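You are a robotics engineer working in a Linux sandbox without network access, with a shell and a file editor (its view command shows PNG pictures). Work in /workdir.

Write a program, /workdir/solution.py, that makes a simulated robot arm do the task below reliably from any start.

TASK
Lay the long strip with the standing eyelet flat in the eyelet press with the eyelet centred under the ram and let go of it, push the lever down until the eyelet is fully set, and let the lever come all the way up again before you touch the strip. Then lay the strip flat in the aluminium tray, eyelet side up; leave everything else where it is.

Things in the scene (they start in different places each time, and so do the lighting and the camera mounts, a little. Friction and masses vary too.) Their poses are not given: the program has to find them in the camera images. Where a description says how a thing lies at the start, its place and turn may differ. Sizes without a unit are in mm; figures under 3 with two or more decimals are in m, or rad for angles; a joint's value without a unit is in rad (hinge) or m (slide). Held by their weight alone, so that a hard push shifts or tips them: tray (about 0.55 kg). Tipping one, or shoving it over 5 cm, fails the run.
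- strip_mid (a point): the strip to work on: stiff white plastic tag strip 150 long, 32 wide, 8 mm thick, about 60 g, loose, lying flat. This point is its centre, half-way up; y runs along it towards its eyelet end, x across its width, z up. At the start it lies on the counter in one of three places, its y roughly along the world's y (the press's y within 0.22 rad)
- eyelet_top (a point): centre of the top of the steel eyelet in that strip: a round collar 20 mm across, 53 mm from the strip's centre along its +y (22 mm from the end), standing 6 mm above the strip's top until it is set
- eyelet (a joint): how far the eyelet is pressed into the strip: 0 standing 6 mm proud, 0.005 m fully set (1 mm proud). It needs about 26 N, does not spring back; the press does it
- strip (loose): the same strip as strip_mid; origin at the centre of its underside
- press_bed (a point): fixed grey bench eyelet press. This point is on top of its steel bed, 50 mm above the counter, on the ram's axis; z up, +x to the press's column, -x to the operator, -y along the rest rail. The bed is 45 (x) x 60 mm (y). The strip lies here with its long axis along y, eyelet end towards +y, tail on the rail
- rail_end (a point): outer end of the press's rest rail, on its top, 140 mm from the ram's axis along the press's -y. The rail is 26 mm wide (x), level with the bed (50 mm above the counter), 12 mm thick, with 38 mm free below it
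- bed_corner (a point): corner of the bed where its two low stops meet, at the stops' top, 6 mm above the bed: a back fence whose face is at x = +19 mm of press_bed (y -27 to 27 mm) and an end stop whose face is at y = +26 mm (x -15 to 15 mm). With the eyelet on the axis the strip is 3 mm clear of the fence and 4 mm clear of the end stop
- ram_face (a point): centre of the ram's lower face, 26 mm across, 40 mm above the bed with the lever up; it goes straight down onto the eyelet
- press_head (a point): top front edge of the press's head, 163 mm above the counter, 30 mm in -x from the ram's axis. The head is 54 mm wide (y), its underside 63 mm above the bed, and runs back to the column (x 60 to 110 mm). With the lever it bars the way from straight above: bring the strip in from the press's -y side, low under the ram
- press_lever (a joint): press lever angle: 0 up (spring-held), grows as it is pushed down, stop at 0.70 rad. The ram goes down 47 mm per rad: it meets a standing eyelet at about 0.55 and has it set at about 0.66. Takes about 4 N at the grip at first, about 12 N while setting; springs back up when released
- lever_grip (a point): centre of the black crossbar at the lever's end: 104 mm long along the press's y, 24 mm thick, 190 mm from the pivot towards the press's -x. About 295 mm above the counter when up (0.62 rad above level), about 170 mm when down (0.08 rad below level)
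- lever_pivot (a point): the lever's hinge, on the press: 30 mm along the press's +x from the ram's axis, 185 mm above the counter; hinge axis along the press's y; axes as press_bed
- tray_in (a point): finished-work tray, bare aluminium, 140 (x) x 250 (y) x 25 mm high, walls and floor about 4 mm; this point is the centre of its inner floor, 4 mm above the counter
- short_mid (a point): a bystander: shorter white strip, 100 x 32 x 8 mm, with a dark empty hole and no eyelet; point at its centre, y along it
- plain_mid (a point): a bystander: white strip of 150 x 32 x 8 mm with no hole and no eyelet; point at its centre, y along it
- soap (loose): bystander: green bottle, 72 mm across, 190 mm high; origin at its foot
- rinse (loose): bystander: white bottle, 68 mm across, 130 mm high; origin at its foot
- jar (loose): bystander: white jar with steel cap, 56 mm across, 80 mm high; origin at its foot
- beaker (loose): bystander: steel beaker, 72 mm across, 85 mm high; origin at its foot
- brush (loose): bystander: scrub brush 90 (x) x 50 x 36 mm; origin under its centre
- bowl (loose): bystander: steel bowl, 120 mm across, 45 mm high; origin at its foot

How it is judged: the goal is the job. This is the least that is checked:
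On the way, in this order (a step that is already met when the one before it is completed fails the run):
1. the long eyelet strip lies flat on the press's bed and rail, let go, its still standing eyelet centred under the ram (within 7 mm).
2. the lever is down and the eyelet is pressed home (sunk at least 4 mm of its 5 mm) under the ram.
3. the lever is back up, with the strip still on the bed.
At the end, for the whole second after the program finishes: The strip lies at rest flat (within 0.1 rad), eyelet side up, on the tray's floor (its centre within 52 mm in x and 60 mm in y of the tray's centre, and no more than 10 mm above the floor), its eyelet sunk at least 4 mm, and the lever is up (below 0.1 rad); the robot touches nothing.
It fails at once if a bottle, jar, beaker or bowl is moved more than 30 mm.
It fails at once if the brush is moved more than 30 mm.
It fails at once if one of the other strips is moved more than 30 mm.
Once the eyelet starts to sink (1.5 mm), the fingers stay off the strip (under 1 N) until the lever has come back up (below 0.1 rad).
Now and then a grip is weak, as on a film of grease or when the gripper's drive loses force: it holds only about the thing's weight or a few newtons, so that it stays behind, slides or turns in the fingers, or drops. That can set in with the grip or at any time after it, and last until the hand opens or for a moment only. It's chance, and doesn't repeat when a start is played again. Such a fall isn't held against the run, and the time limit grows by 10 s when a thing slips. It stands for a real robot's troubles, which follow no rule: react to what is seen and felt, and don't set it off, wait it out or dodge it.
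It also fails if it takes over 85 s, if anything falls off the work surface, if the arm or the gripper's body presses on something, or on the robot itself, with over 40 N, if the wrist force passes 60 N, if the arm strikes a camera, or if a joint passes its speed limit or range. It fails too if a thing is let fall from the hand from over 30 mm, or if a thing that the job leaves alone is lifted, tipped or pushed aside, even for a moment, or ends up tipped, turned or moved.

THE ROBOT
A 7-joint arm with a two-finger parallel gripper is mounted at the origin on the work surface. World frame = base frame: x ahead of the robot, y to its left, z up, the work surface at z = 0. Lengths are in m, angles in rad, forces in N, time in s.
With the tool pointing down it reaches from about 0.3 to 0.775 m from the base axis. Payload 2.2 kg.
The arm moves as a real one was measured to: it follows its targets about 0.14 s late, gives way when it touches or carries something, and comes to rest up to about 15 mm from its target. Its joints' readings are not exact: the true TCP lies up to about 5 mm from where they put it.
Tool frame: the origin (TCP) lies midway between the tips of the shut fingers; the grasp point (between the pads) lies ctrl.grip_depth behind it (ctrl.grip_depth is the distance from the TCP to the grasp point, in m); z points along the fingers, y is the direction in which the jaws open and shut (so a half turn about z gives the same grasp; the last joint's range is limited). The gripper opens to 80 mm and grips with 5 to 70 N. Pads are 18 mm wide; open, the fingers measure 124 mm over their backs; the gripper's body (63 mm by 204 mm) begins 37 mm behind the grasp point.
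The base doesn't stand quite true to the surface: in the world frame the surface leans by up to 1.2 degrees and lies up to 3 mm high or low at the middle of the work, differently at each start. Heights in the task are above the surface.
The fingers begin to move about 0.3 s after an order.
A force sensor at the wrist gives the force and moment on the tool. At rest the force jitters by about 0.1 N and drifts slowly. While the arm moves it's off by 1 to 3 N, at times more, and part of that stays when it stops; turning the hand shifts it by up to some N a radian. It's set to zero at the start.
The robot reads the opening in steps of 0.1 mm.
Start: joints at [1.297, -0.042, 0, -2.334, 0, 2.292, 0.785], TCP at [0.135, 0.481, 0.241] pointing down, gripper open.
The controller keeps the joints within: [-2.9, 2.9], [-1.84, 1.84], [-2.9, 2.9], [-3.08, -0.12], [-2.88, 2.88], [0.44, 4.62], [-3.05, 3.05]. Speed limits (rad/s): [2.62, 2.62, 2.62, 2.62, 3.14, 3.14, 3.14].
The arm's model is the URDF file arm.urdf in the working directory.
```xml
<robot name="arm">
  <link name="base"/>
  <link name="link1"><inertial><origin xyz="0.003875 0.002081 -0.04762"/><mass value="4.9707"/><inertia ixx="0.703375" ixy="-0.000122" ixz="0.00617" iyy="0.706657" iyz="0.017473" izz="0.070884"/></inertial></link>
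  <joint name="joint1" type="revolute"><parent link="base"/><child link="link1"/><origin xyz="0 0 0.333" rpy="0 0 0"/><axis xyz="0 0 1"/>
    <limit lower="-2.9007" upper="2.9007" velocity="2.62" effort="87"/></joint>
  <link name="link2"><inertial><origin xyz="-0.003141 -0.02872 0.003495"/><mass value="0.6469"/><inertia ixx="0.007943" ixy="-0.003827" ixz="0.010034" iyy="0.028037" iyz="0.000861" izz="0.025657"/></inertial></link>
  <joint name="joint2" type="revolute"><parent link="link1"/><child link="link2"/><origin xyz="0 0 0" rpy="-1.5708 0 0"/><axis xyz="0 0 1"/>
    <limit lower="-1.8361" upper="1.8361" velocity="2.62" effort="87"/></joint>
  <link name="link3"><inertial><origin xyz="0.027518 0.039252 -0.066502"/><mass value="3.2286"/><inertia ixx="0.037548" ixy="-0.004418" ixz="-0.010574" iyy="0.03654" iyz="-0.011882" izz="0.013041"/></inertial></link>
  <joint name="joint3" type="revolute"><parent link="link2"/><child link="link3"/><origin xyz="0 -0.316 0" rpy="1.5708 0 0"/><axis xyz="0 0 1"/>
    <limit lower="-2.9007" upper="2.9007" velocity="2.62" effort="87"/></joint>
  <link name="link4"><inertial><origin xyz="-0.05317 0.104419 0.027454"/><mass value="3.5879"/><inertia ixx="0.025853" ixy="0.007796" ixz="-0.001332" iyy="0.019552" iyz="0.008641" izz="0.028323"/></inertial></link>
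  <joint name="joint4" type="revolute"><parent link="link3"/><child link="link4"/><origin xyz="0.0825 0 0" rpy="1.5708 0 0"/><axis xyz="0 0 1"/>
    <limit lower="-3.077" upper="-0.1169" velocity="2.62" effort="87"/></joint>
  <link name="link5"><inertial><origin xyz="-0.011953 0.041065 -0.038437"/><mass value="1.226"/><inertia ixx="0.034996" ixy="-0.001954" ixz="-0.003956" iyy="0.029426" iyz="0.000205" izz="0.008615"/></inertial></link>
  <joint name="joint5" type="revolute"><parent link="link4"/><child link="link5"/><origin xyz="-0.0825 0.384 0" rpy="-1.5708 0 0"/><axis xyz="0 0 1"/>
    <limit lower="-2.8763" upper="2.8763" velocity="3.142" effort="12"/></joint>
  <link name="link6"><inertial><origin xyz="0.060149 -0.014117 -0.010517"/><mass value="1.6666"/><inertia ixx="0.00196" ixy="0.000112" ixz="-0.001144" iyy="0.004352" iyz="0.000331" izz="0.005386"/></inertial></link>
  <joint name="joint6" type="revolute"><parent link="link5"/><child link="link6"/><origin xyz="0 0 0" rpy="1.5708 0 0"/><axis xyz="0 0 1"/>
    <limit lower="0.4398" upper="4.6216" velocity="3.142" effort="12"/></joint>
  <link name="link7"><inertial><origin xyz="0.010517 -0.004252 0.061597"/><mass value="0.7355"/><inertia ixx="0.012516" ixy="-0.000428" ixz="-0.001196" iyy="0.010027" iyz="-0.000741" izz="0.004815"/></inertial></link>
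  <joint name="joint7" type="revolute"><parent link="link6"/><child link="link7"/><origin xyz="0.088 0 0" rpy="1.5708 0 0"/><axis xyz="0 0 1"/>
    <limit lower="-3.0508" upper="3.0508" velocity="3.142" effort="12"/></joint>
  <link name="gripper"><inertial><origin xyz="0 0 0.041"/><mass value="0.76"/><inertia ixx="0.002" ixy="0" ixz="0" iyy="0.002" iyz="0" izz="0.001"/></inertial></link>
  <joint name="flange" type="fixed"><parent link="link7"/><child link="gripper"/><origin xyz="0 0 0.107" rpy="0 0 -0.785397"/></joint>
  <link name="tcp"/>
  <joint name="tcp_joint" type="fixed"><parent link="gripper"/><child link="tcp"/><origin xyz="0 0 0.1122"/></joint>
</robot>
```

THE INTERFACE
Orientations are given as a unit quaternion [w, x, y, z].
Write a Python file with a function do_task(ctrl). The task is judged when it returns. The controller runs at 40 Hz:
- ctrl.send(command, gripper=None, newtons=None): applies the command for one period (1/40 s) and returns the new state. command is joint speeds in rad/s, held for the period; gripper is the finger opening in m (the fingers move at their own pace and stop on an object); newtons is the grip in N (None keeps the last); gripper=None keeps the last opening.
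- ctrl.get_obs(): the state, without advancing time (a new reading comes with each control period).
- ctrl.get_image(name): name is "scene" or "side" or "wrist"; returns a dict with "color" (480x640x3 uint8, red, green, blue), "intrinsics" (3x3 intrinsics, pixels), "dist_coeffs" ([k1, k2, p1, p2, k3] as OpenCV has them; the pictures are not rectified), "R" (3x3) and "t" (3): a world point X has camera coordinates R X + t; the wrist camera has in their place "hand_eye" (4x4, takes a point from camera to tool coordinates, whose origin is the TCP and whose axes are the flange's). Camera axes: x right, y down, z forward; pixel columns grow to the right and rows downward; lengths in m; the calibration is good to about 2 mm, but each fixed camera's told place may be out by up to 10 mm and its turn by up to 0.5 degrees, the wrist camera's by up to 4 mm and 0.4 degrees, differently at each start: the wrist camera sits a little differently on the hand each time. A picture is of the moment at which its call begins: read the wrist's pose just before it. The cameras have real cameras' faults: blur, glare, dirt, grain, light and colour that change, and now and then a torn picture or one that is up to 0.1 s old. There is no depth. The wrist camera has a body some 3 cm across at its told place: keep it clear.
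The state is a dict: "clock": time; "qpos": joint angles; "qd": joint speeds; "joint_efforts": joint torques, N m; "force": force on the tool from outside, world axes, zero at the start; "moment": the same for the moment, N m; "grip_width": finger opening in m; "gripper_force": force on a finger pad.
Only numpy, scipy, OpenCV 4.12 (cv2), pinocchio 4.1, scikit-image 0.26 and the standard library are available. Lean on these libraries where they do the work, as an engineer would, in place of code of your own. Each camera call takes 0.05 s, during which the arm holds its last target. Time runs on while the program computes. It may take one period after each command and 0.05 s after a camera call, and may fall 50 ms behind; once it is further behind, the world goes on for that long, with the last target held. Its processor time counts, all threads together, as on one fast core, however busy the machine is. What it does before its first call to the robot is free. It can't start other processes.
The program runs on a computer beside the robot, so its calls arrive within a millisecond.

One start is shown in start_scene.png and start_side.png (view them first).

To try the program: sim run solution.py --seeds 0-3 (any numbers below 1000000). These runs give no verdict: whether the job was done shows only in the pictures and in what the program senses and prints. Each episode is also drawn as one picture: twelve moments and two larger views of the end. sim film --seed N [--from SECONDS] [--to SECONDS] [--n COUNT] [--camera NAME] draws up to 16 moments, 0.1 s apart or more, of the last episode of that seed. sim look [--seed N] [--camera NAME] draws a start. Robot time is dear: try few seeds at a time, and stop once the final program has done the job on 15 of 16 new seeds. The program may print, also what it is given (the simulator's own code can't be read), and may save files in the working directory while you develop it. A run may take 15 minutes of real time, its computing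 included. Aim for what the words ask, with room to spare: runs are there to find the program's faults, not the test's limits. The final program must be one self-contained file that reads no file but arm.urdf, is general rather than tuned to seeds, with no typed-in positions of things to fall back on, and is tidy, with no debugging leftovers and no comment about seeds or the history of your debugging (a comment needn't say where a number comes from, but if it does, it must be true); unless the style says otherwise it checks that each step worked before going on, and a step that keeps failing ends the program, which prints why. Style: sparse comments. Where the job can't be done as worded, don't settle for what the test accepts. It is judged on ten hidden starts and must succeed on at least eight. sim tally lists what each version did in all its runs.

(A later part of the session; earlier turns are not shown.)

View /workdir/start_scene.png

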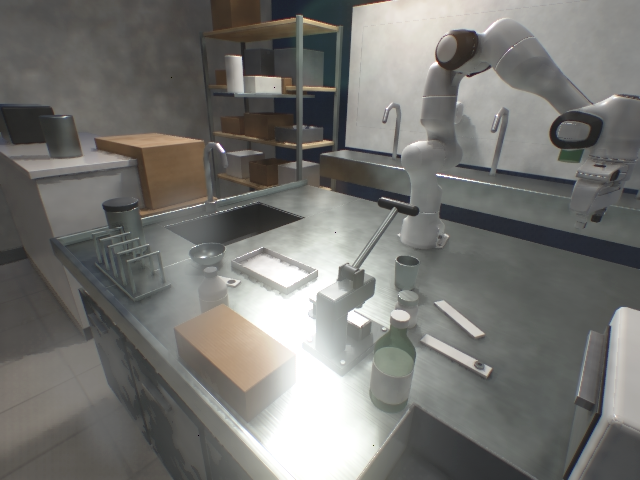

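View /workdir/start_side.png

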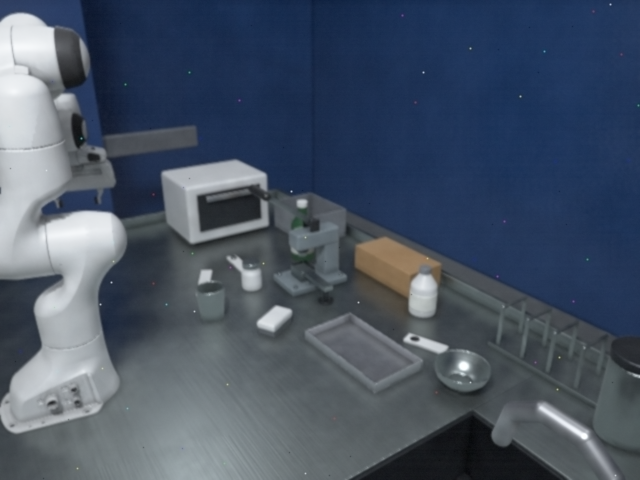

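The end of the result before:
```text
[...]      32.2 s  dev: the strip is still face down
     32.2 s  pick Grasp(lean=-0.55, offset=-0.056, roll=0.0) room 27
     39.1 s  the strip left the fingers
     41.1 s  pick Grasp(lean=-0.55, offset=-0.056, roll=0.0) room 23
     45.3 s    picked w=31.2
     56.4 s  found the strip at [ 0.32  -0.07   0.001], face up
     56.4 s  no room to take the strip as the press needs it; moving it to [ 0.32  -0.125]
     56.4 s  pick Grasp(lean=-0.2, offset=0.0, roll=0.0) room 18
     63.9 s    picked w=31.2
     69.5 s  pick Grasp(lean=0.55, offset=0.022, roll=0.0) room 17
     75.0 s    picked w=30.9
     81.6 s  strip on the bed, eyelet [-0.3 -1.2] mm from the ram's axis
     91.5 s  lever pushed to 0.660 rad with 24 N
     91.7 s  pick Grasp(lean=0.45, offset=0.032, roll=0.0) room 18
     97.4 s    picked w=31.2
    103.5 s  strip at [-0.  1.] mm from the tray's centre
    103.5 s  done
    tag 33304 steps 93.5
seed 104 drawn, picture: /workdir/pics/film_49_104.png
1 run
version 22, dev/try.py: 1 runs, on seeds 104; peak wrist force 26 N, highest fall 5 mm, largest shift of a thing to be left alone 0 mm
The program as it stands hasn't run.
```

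```bash
cd /workdir && awk 'length>124{print NR": "$0}' solution.py; python3 - <<'P'
import ast,re,collections
src=open('/workdir/solution.py').read();t=ast.parse(src)
names=collections.Counter(re.findall(r'[A-Za-z_]\w*',src))
defs=set()
for n in ast.walk(t):
    if isinstance(n,(ast.FunctionDef,ast.ClassDef)):defs.add(n.name)
    if isinstance(n,ast.Name) and isinstance(n.ctx,ast.Store):defs.add(n.id)
    if isinstance(n,ast.Attribute) and isinstance(n.ctx,ast.Store):defs.add(n.attr)
print([d for d in defs if names[d]<2])
for f in ast.walk(t):
    if isinstance(f,ast.FunctionDef):
        st={n.id for n in ast.walk(f) if isinstance(n,ast.Name) and isinstance(n.ctx,ast.Store)}|{a.arg for a in f.args.args}
        ld={n.id for n in ast.walk(f) if isinstance(n,ast.Name) and isinstance(n.ctx,ast.Load)}
        if st-ld-{'_','self'}:print(f.name,st-ld-{'_'})
P
sed -n '/^# -* the job/,$p' solution.py
```

```text
445:                    if all(apart(T, found[other]) > 0.9 * (radius + VESSELS[other].radius) for other in VESSELS if other in found)]
528:         spans = np.maximum(np.linalg.norm(np.diff(tips, axis=0), axis=1) / speed, np.abs(np.diff(path, axis=0)).max(1) / 1.3)
703:     + [(0, side * (OPEN / MM / 2 + y), z, r) for side in (-1, 1) for y, z, r in ((7, -8, 2), (13, -25, 5), (15, -40, 8))]) * MM
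713:             (-65, 115, -62, 62, 0, 27), (-30, 110, -27, 27, 113, 163), (60, 110, -27, 27, 0, 113), (14, 44, -26, 26, 163, 200),
716:             (-70, -66, -125, 125, 0, 25), (66, 70, -125, 125, 0, 25), (-70, 70, -125, -121, 0, 25), (-70, 70, 121, 125, 0, 25))]
727:         self.bars = [(*apply(press, [bar - [0, 0.04, 0], bar + [0, 0.04, 0]]), BAR_RADIUS), (*apply(press, [PIVOT, bar]), 0.008)]
736:         to_boxes = np.abs(p @ self.box_frames[:, :3, :3].transpose(0, 2, 1) + self.box_frames[:, None, :3, 3]) - self.box_halves
740:         gaps += [np.maximum(WORK_HIGH[1] + 0.01 - np.abs(p[:, 1]), p[:, 2] - 0.22), np.maximum(0.79 - p[:, 0], p[:, 2] - 0.11)]
809:             swing = min(margins[1], *(room - 4 * MM + 0.3 * np.linalg.norm(p[:2] - T[:2, 3]) for room, T in zip(swings, tips)))
819:                  [(x, y, z) for x, y in ((0, 0), (0, 0.06), (0, -0.06), (-0.06, 0), (0.05, 0)) for z in (0.02, 0.08, 0.15, 0.24)]]
1014:             guesses = [expected @ pose((x * MM, y * MM, 0), yaw) for x in xs for y in range(-reach, reach + 1, 6) for yaw in yaws]
1015:             score, strip = ranked(whole, guesses, [view], [0.008, 0.015, lift, 0.004, 0.004, 0.08], (12, 7, 4, 3), expected)[0]
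1034:         seats = itertools.product((0, -0.003, 0.003) if in_frame else (0,), {(0, 0), (-0.006 * roll, 0), (0, roll / 2), (0, roll)})
1039:         beaten = any(s > 1.5 * score or (s > 1.15 * score and m > max(mark, 0.25)) for s, m, _ in fits(strip, slides + turns))
1086:             arm.move(self.strip @ tool_on_strip(grasp, 0.009 + 0.01 * grasp.roll), self.entry(grasp, self.strip) @ tool, speed=0.1)
1224:         return (all(min(self.plan.gap(moved(T @ self.held, STRIP_BALLS)), self.plan.swing_room(T, self.held)) > room for T in poses)
['do_task']
pull_lever {'room'}
# ---------------------------------------------------------------- the job

SURVEY = [((0.42, 0.37, 0.40), 0.31), ((0.59, 0.27, 0.40), 0.31), ((0.39, 0.12, 0.41), 0.31),
          ((0.58, 0.00, 0.42), 0.36), ((0.45, -0.16, 0.40), 0.36), ((0.54, -0.36, 0.38), 0.25), ((0.65, -0.24, 0.38), 0.28)]
PRESS_GRASPS = [Grasp(lean, offset * MM) for lean, offsets in (
    (0.55, (22, 30)), (0.45, (32, 40, 50)), (0.35, (42, 50, 60)), (0.25, (54, 60)), (0.18, (62,))) for offset in offsets]
ROLLED_GRASPS = [Grasp(lean, offset * MM, roll) for roll in (0.25, 0.4, 0.5, 0.6, 0.68)
                 for lean, offset in ((0.45, 30), (0.3, 42), (0.15, 52), (0.0, 62))]
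ANY_GRASPS = [Grasp(lean, offset * MM) for offset in (0, 20, -20, 40, -40, 60, -60) for lean in (0.2, 0, 0.4, -0.2, -0.4)]
END_GRASPS = [Grasp(side * lean, side * 0.056) for lean in (0.55, 0.42) for side in (-1, 1)]
ON_BED = pose((-0.5 * MM, -EYELET_Y - 0.5 * MM, BED))
CENTRED, CLEAR_OF_STOPS = 0.004, (0.0025, 0.0035)
TRIES = 5


class Job:
    def __init__(self, ctrl):
        self.ctrl, self.arm = ctrl, Arm(ctrl)
        self.hand_eye = self.things = self.plan = self.press = self.strip = None
        self.held = self.grasp = self.press_grasp = None
        self.pressed = self.face_down = False

    @property
    def strip_model(self):
        return FACE_DOWN if self.face_down else PRESSED if self.pressed else STANDING

    def say(self, text):
        print(f"{self.arm.obs['clock']:5.1f} s  {text}")

    def look(self):
        self.arm.wait(0.15)
        tool, opening = self.arm.tool, self.arm.obs["grip_width"]
        pictures = [self.ctrl.get_image("wrist") for _ in range(2)]
        self.arm.obs = self.ctrl.get_obs()
        if self.hand_eye is None:
            self.hand_eye = pictures[0]["hand_eye"]
        return View(pictures, tool, opening).mount(self.hand_eye)

    def survey(self):
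        views = []
        for p, lean in SURVEY:
            self.arm.follow([self.arm.q, self.arm.solve(hand(p, lean))], 0.55, 0.45)
            views.append(self.look())
        self.hand_eye = calibrate(views, self.hand_eye)
        self.things = find_things([view.mount(self.hand_eye) for view in views])
        self.press, self.strip = self.things["press"], self.things["strip"]
        self.plan = Planner(self.arm, self.things)
        self.say(f"found the press at {self.press[:2, 3].round(3)}, the strip at {self.strip[:2, 3].round(3)}"
                 f" and the tray at {self.things['tray'][:2, 3].round(3)}")

    # -- choosing grasps

    def on_press(self, strip):
        x, y, z = apply(inv(self.press), strip[:3, 3])
        return abs(x) < 0.03 and -0.15 < y < 0 and z > 0.035

    def entry(self, grasp, strip):
        """The strip drawn out from under the head, and to one side if the rail or a bystander is in the hand's way."""
        sideways = (-15, -30, -45) if grasp.roll else (0, -15, 15, -30, 30, -45)
        return max((strip @ pose((x * MM, -0.062, 0.011)) for x in sideways), key=lambda T: min(ROOMY, *(
            self.plan.gap(moved(raised(T @ tool_on_strip(grasp), z), HAND_BALLS)) for z in (0, 0.04))))

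    def press_poses(self, grasp, strip=None):
        """Tool poses at the press, from outside in: high over the entry, at it, and on to the strip in place."""
        strip = self.press @ ON_BED if strip is None else strip
        entry = self.entry(grasp, strip) @ tool_on_strip(grasp)
        inside = [strip @ tool_on_strip(grasp, back) for back in (0.025, 0.01, 0)]
        return [raised(entry, 0.105), entry, pose((inside[1] - entry)[:3, 3] / 2) @ entry, *inside]

    def over_bed(self, grasp, strip):
        """A tool pose from which the camera sees the strip on the bed, from end to end if there is room."""
        options = [strip @ pose(np.array(shift) * MM) @ tool_on_strip(grasp._replace(lean=lean), 0.05)
                   for lean in (max(grasp.lean, 0.35), grasp.lean)
                   for shift in ((0, -35, 0), (-15, -30, 0), (15, -30, 0), (0, -20, -5), (-15, -30, 15))]
        return max(options, key=lambda T: min(ROOMY, self.plan.gap(moved(T, HAND_BALLS))))

    def tray_spots(self):
        return [self.things["tray"] @ pose((x, y, TRAY_FLOOR)) for y in (0, -0.01, 0.02, -0.02) for x in (0, -0.02, 0.02)]

    def tray_place(self, grasp):
        best = -np.inf, None, None
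        for strip in self.tray_spots():
            room, q = self.plan.over(strip, grasp)
            if room > best[0] + 2 * MM:
                best = room, q, strip
            if room > ROOMY:
                break
        return best

    def room_at_pickup(self, grasp):
        if self.on_press(self.strip):
            return self.plan.stance(self.press_poses(grasp, self.strip))
        return self.plan.over(self.strip, grasp)

    @staticmethod
    def best_grasp(rooms):
        """Clearance first; among roomy grasps, the one that is most upright and nearest the strip's middle."""
        return max(rooms, key=lambda grasp: min(rooms[grasp], ROOMY) - 0.04 * abs(grasp.offset) - 0.012 * grasp.roll)

    def rooms_at_press(self, strip=None):
        rooms = {}
        for grasps in PRESS_GRASPS, ROLLED_GRASPS:
            if max(rooms.values(), default=0) < 2 * TIGHT:
                rooms |= {grasp: self.plan.stance(self.press_poses(grasp, strip))[0] for grasp in grasps}
        if max(rooms.values()) < TIGHT:
            raise Failure("no room for the hand at the press")
        return {grasp: room for grasp, room in rooms.items() if room >= TIGHT}

    def grasp_for_press(self):
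        """The grasp to load the press with, and whether the strip can be had with it where it lies."""
        there = self.rooms_at_press()
        both = {grasp: min(room, self.room_at_pickup(grasp)[0]) for grasp, room in there.items()}
        ideal, direct = self.best_grasp(there), self.best_grasp(both)
        enough = max(TIGHT, min(0.012, there[ideal] - 2 * MM))
        return (direct, True) if both[direct] >= enough or self.on_press(self.strip) else (ideal, False)

    def free_spot(self, near, room_at):
        for room, within in (0.024, 0.25), (ROOMY, 0.3), (ROOMY, 1), (2 * TIGHT, 1):
            for spot in self.plan.free_spots(near, yaw_of(self.press), room):
                if apart(spot, near) < within and room_at(spot, room):
                    return spot
        raise Failure("no free place on the counter")

    # -- measuring

    def measure_press(self, grasp):
        """Fit the press from close by, with the arm much as it will be when loading, so that its errors cancel."""
        high, *_ = poses = self.press_poses(grasp)
        swivel = self.plan.swivel(poses)
        options = [self.arm.solve(self.press @ pose(shift) @ inv(self.press) @ high, swivel)
                   for shift in ((0.04, 0.01, 0.01), (0.02, 0, 0), (-0.03, -0.02, 0), (0, 0, 0))]
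        self.plan.travel(max((q for q in options if q is not None), key=lambda q: min(self.plan.clearance(q), 0.025)))
        views = [self.look()]
        self.press = refine(PRESS, self.press, views, [0.006, 0.006, 0.004, 0.01, 0.01, 0.02])[1]
        self.plan.travel(self.arm.solve(self.over_bed(grasp, self.press @ ON_BED), swivel))
        views.append(self.look())
        score, self.press = refine(PRESS, self.press, views, [0.004, 0.004, 0.004, 0.01, 0.01, 0.02], 0.003)
        if score < 0.25:
            raise Failure("can't make out the press from close by")
        correction = pose((self.press - self.things["press"])[:3, 3] * [1, 1, 0])
        self.things = {name: correction @ T for name, T in self.things.items()} | {"press": self.press}
        self.strip, self.plan = self.things["strip"], Planner(self.arm, self.things)

    def sight_strip(self, view):
        """Update the pose of the strip where it lies. Raises Slip if it isn't there, or is the wrong way up."""
        whole, marks, eyelet = self.strip_model
        expected, lift = self.strip, 0.002
        if self.on_press(expected):
            view.hide(self.press, corners(-28, 110, -25, 27, 114, 163))
            local = inv(self.press) @ expected
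            expected, lift = self.press @ pose((*local[:2, 3], BED), yaw_of(local)), 0.0005
        for xs, reach, yaws in ((0, -5, 5), 12, (0,)), ((0, -9, 9), 42, (0, -0.13, 0.13, -0.26, 0.26)):
            guesses = [expected @ pose((x * MM, y * MM, 0), yaw) for x in xs for y in range(-reach, reach + 1, 6) for yaw in yaws]
            score, strip = ranked(whole, guesses, [view], [0.008, 0.015, lift, 0.004, 0.004, 0.08], (12, 7, 4, 3), expected)[0]
            in_plain_view = not self.face_down and not self.on_press(strip) and view.share_seen(eyelet, strip) == 1
            blank = in_plain_view and support(eyelet, strip, [view], 0.05) < 0.1
            if score > 0.3 and support(marks, strip, [view], 0.05) > 0.25 and not blank:
                self.strip = strip
                return
        raise Slip("the strip isn't where it should be")

    def held_as_gripped(self, view):
        """The strip's pose if it sits in the fingers as it was gripped; None if turned or slid fits the picture better."""
        (whole, _, eyelet), roll = self.strip_model, self.grasp.roll
        gripped, pads = view.tool @ inv(tool_on_strip(self.grasp)), pose((0, -self.grasp.offset, STRIP_THICK / 2))
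        spread = [0.001 + 0.003 * roll, 0.003, 0.0005 + 0.004 * roll, 0.005 + 0.02 * roll, 0.003 + 0.1 * roll, 0.01]

        def fits(start, moves):
            found = ranked(whole, [start @ pads @ move @ inv(pads) for move in moves], [view], spread, (10, 5, 3))
            return [(score, support(eyelet, T, [view], 0.05), T) for score, T in found]

        in_frame = view.share_seen(eyelet, gripped) > 0.45
        seats = itertools.product((0, -0.003, 0.003) if in_frame else (0,), {(0, 0), (-0.006 * roll, 0), (0, roll / 2), (0, roll)})
        score, mark, strip = fits(gripped, [pose((0, y, z), roll=r) for y, (z, r) in seats])[0]
        slides = [pose((0, y * MM, 0)) for y in (-10, 10, -18, 18)]
        turns = [pose(pitch=pitch) @ pose((0, y * MM, 0))
                 for pitch in (0.15, -0.12, -0.2, -0.3, -0.45, -0.65, -0.9) for y in (0, -8, 8)]
        beaten = any(s > 1.5 * score or (s > 1.15 * score and m > max(mark, 0.25)) for s, m, _ in fits(strip, slides + turns))
        missing = mark < 0.15 if in_frame else score < 0.1
        return None if beaten or missing or abs((inv(gripped) @ strip)[1, 3]) > 0.007 else strip

    def check_hold(self):
        """Update the strip's pose in the hand. Raises Slip if two pictures running show that it has moved."""
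        for _ in range(2):
            view = self.look()
            strip = self.held_as_gripped(view)
            if strip is not None and not self.arm.lost_hold():
                self.held = inv(view.tool) @ strip
                return
        raise Slip("the strip has moved in the fingers")

    def eyelet_offset(self):
        """Where the eyelet of the strip on the bed lies from the ram's axis, with both fitted to one picture."""
        view = self.look()
        view.hide(self.strip, corners(-20, 20, -80, 80, 0, 8))
        self.press = fit(PRESS, self.press, [view], [0.001, 0.001, 0.0005, 0.002, 0.002, 0.004], (6, 4, 3))
        self.sight_strip(view.mount(self.hand_eye))
        return apply(inv(self.press) @ self.strip, [0, EYELET_Y, 0])[:2]

    # -- handling the strip

    def grip_and_lift(self, grasp):
        """On the counter there is no room under the strip for a rolled grasp, so there it is taken upright."""
        room, q = self.room_at_pickup(grasp)
        if room < TIGHT:
            raise Failure("no room for the hand at the strip")
        on_press = self.on_press(self.strip)
        self.press_grasp, grasp = grasp, grasp if on_press else upright(grasp)
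        arm, tool = self.arm, tool_on_strip(grasp)
        arm.opening, self.grasp = OPEN, grasp
        self.plan.travel(arm.solve(self.over_bed(grasp, self.strip) if on_press else descent(self.strip, grasp)[0], q[2]))
        self.sight_strip(self.look())
        if abs(arm.obs["grip_width"] - OPEN) > 3 * MM:
            arm.fingers(OPEN)
        arm.move(*(self.strip @ tool_on_strip(grasp, back) for back in (0.022, 0.008 + 0.02 * grasp.roll)), speed=0.1)
        contact = None if on_press else arm.touch_down(0.017)
        if contact is not None:
            self.strip = raised(self.strip, contact[2, 3] + MM - (self.strip @ tool)[2, 3])
        arm.move(self.strip @ tool, speed=0.03)
        arm.fingers(0.0)
        arm.holding, self.held = True, inv(tool)
        if arm.lost_hold():
            raise Slip("the fingers missed the strip")
        if on_press:
            arm.move(self.strip @ tool_on_strip(grasp, 0.009 + 0.01 * grasp.roll), self.entry(grasp, self.strip) @ tool, speed=0.1)
        else:
            arm.move(raised(arm.aim, 0.04), speed=0.1)
        if not self.face_down:
            self.check_hold()

    def pick(self, grasp):
        for _ in range(TRIES):
            self.grip_and_lift(grasp)
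            if self.arm.obs["gripper_force"] > 0.75 * FIRM_GRIP:
                return
            self.say("the grip is weak; putting the strip back")
            self.put(self.strip, speed=0.06, roll=self.grasp.roll)
            self.arm.move(self.strip @ tool_on_strip(self.grasp, 0.025))
        raise Failure(f"no firm grip in {TRIES} tries")

    def tool_to_lay(self, strip, roll=0.0):
        """The tool pose, rolled by roll, that has the held strip's lower edge where it will be when the strip lies flat."""
        tilt = roll - np.arcsin(self.held[1, 2])
        edge = pose((-np.copysign(STRIP_WIDTH / 2, tilt), 0, 0))
        return strip @ edge @ pose(roll=tilt) @ inv(edge) @ inv(self.held)

    def carry(self, goal, swivel):
        self.plan.travel(self.arm.solve(goal, swivel), self.held, [raised(self.arm.aim, 0.02)])

    def put(self, strip, by_way_of=(), speed=0.12, roll=0.0):
        """Lower the held strip to the given pose until it lands, and let go."""
        arm, tool = self.arm, self.tool_to_lay(strip, roll)
        doubt = 0.007 if self.on_press(strip) else 0.013
        arm.move(*by_way_of, raised(tool, doubt), speed=speed)
        contact = arm.touch_down(2 * doubt)
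        arm.move(tool if contact is None else contact, speed=0.03)
        self.strip = arm.tool @ inv(tool) @ strip
        arm.fingers(OPEN)
        self.held = None

    def carry_and_put(self, strip, height):
        self.carry(raised(self.tool_to_lay(strip), height), self.plan.swivel(descent(strip, self.grasp)))
        if height <= HOVER:
            self.strip = strip
        self.check_hold()
        self.put(strip, [raised(self.tool_to_lay(strip), 0.03)])
        self.arm.move(raised(self.arm.aim, HOVER), speed=0.2)

    def move_into_the_open(self, next_grasp):
        grasp = self.best_grasp({grasp: self.room_at_pickup(grasp)[0] for grasp in ANY_GRASPS})
        spot = self.free_spot(self.strip, lambda T, room: all(self.plan.over(T, g)[0] >= room for g in (next_grasp, grasp)))
        self.say(f"no room to take the strip as the press needs it; moving it to {spot[:2, 3].round(3)}")
        self.pick(grasp)
        self.carry_and_put(spot, HOVER)

    def load(self):
        grasp, direct = self.grasp_for_press()
        if not direct:
            self.move_into_the_open(grasp)
        self.pick(grasp)
        goal = self.press @ ON_BED
        if not self.on_press(self.strip):
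            high, *_ = poses = self.press_poses(grasp)
            self.carry(high, self.plan.swivel(poses))
            self.check_hold()
            self.arm.move(self.tool_to_lay(self.entry(grasp, goal), grasp.roll))
            self.strip = goal
            self.check_hold()
        almost = goal @ pose((-MM, -0.004, 0.009 - 0.004 * grasp.roll))
        self.put(goal, [self.tool_to_lay(almost, grasp.roll)], 0.1, grasp.roll)
        self.arm.move(self.strip @ tool_on_strip(grasp, 0.015 + 0.03 * grasp.roll), self.over_bed(grasp, self.strip))
        offset = self.eyelet_offset()
        self.say(f"strip on the bed, eyelet {(offset / MM).round(1)} mm from the ram's axis")
        return np.linalg.norm(offset) < CENTRED and np.all(offset < CLEAR_OF_STOPS)

    def in_tray(self):
        strip = inv(self.things["tray"]) @ self.strip
        return np.all(np.abs(strip[:3, 3]) < [0.04, 0.04, 0.014]) and strip[2, 2] > 0.998

    def unload(self):
        if not self.in_tray():
            if self.on_press(self.strip):
                rooms = self.rooms_at_press(self.strip)
            else:
                rooms = {grasp: self.room_at_pickup(grasp)[0] for grasp in ANY_GRASPS}
            grasp = self.best_grasp({grasp: min(room, self.tray_place(grasp)[0]) for grasp, room in rooms.items()})
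            room, _, place = self.tray_place(grasp)
            if room < TIGHT:
                raise Failure("no room for the hand at the tray")
            self.pick(grasp)
            self.carry_and_put(place, HANG)
        self.sight_strip(self.look())
        offset = apply(inv(self.things["tray"]), self.strip[:3, 3])[:2]
        self.say(f"strip at {(offset / MM).round()} mm from the tray's centre")
        return self.in_tray()

    # -- the lever

    def sight_lever(self):
        """The press's frame as fitted to the raised lever alone, or None if the lever isn't up."""
        score, press = refine(LEVER, self.press, [self.look()], [0.005, 0.005, 0.005, 0, 0, 0.005], 0.004)
        return press if score > 0.25 and abs((press - self.press)[2, 3]) < 0.012 else None

    def pull_lever(self):
        arm, press = self.arm, self.press

        def on_bar(angle, height=0.0):
            roll = BAR_RADIUS * (0.33 - angle)
            return press @ hand(bar_centre(angle) + [roll, 0, BAR_RADIUS + height], 0)

        room, q = self.plan.stance([on_bar(0, 0.04)])
        if q is None:
            raise Failure("can't reach the lever")
        self.plan.travel(q)
        press = self.sight_lever()
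        if press is None:
            raise Failure("can't see the lever")
        arm.fingers(0.0)
        arm.move(on_bar(-0.07), speed=0.1)
        arm.move(on_bar(0), on_bar(0.07), speed=0.025)
        arm.move(*(on_bar(a) for a in np.linspace(0.1, 0.5, 5)), speed=0.08)
        arm.push([on_bar(a) for a in np.linspace(0.55, 0.8, 6)], 0.025, 17.0)
        arm.wait(0.25)
        newtons = arm.obs["force"][2]
        height = apply(inv(press), arm.tool[:3, 3])[2] - BAR_RADIUS - PIVOT[2]
        angle = LEVER_RISE - np.arcsin(height / LEVER_LENGTH)
        arm.move(*(on_bar(a) for a in np.linspace(0.6, 0, 7)), on_bar(-0.05), on_bar(0, 0.04), speed=0.1, limit=40.0)
        arm.opening = OPEN
        self.say(f"lever pushed to {angle:.3f} rad with {newtons:.0f} N")
        if self.sight_lever() is None:
            raise Failure("the lever didn't come back up")
        return angle > 0.63 and newtons > 15

    # -- after a slip

    def near_strip(self):
        """Whether the hand is close to where the strip last lay, or is about to be laid."""
        gap = (self.arm.aim - self.strip @ tool_on_strip(self.grasp))[:3, 3]
        return np.hypot(*gap[:2]) < (0.09 if self.on_press(self.strip) else 0.02) and gap[2] < 0.075

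    def room_to_sweep(self, spot, room):
        poses = sweep(spot, self.grasp)
        return (all(min(self.plan.gap(moved(T @ self.held, STRIP_BALLS)), self.plan.swing_room(T, self.held)) > room for T in poses)
                and self.plan.stance(poses + descent(spot, self.grasp))[0] >= room)

    def set_down(self):
        """Lay down a strip that has turned or slid in the fingers: where it was, or else where there is room."""
        arm, grasp = self.arm, self.grasp
        arm.holding, self.held = arm.at_strip_width(), inv(tool_on_strip(grasp))
        if self.near_strip():
            if not self.on_press(self.strip):
                return self.put(self.strip, speed=0.05)
            entry = self.tool_to_lay(self.entry(self.press_grasp, self.strip), self.press_grasp.roll)
            arm.move(entry, raised(entry, 0.105), speed=0.1)
        spots = [T for T in self.tray_spots() if self.pressed and self.room_to_sweep(T, TIGHT)]
        spot = spots[0] if spots else self.free_spot(arm.aim, self.room_to_sweep)
        above, *arc = poses = sweep(spot, grasp)
        self.carry(above, self.plan.swivel(poses))
        self.strip = spot
        self.put(spot, arc, 0.08)

    def search(self):
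        """Look for a dropped strip from the survey's viewpoints, the nearest first. A blank one is face down."""
        here, views = self.arm.aim, []
        for p, lean in sorted(SURVEY, key=lambda view: apart(pose(view[0]), here)):
            self.plan.travel(self.arm.solve(hand(p, lean)))
            views.append(self.look())
            maps = EdgeMaps(views)
            hide_press(maps, self.things["press"])
            for name, half in (("plain strip", 78), ("short strip", 53)):
                views[-1].hide(self.things[name], corners(-19, 19, -half, half, 0, 8))
            for mark, strip in long_strips(maps, (0.0, 0.02, BED), (STANDS, TILTED)) if len(views) > 1 else ():
                low = strip[2, 3] - self.plan.counter_height(*strip[:2, 3]) < 0.012
                if mark > MARKED or (low and any(view.share_seen(LONG_STRIP, strip) == 1 for view in views)):
                    self.strip, self.face_down = strip, mark <= MARKED
                    self.say(f"found the strip at {strip[:3, 3].round(3)}, face {'down' if self.face_down else 'up'}")
                    return
        raise Failure("can't find the dropped strip")

    def plan_tumble(self):
        """The face-down strip's pose, the grasp to take it with, and the tool poses that turn it over."""
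        plan, room = self.plan, 2 * TIGHT
        spots = list(plan.free_spots(self.strip, yaw_of(self.press), room))
        ends = sorted((self.strip, self.strip @ pose(yaw=np.pi)), key=lambda T: -T[1, 1])
        for grasp in END_GRASPS:
            strip = next((T for T in ends if plan.over(T, grasp)[0] >= TIGHT), None)
            for spot in spots if strip is not None else ():
                swing, arc = tumble(spot, grasp)
                if (min(plan.gap(moved(T @ inv(tool_on_strip(grasp)), STRIP_BALLS)) for T in swing) > room
                        and all(plan.stance(poses, room)[0] >= room for poses in (arc[-1:], swing + arc))):
                    return strip, grasp, swing, arc
        raise Failure("the strip lies face down, and there is no room to turn it over")

    def turn_over(self):
        arm = self.arm
        self.strip, grasp, swing, arc = self.plan_tumble()
        self.pick(grasp)
        self.carry(swing[0], self.plan.swivel(swing + arc))
        arm.move(*swing[1:])
        arm.newtons = LIGHT_GRIP
        arm.move(*arc, speed=0.08)
        arm.fingers(OPEN)
        self.held = None
        arm.move(swing[-1], swing[-2], speed=0.25)
        self.search()
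        if self.face_down:
            raise Slip("the strip is still face down")

    def recover(self):
        arm, gripped = self.arm, self.held is not None
        if gripped:
            arm.fingers(0.0)
            if arm.obs["grip_width"] > 0.004:
                self.set_down()
        arm.holding, self.held = False, None
        if gripped and self.near_strip():
            arm.move(raised(arm.aim, 0.015))
            arm.fingers(OPEN)
            if not self.on_press(self.strip):
                arm.move(descent(self.strip, self.grasp)[0])
        else:
            arm.opening = OPEN
            self.search()

    def attempt(self, step, what):
        slipped = False
        for _ in range(TRIES):
            try:
                if slipped:
                    self.recover()
                if self.face_down:
                    self.turn_over()
                slipped = False
                if step():
                    return
            except Slip as slip:
                self.say(str(slip))
                slipped = True
        if self.held is not None:
            self.set_down()
        raise Failure(f"couldn't {what} in {TRIES} tries")

    def run(self):
        self.survey()
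        self.measure_press(self.grasp_for_press()[0])
        self.attempt(self.load, "centre the strip in the press")
        self.attempt(self.pull_lever, "push the lever home")
        self.pressed = True
        self.attempt(self.unload, "lay the strip in the tray")
        self.say("done")


def do_task(ctrl):
    cv2.setNumThreads(1)
    job = Job(ctrl)
    try:
        job.run()
    except Failure as failure:
        job.say(f"stopped: {failure}")
```

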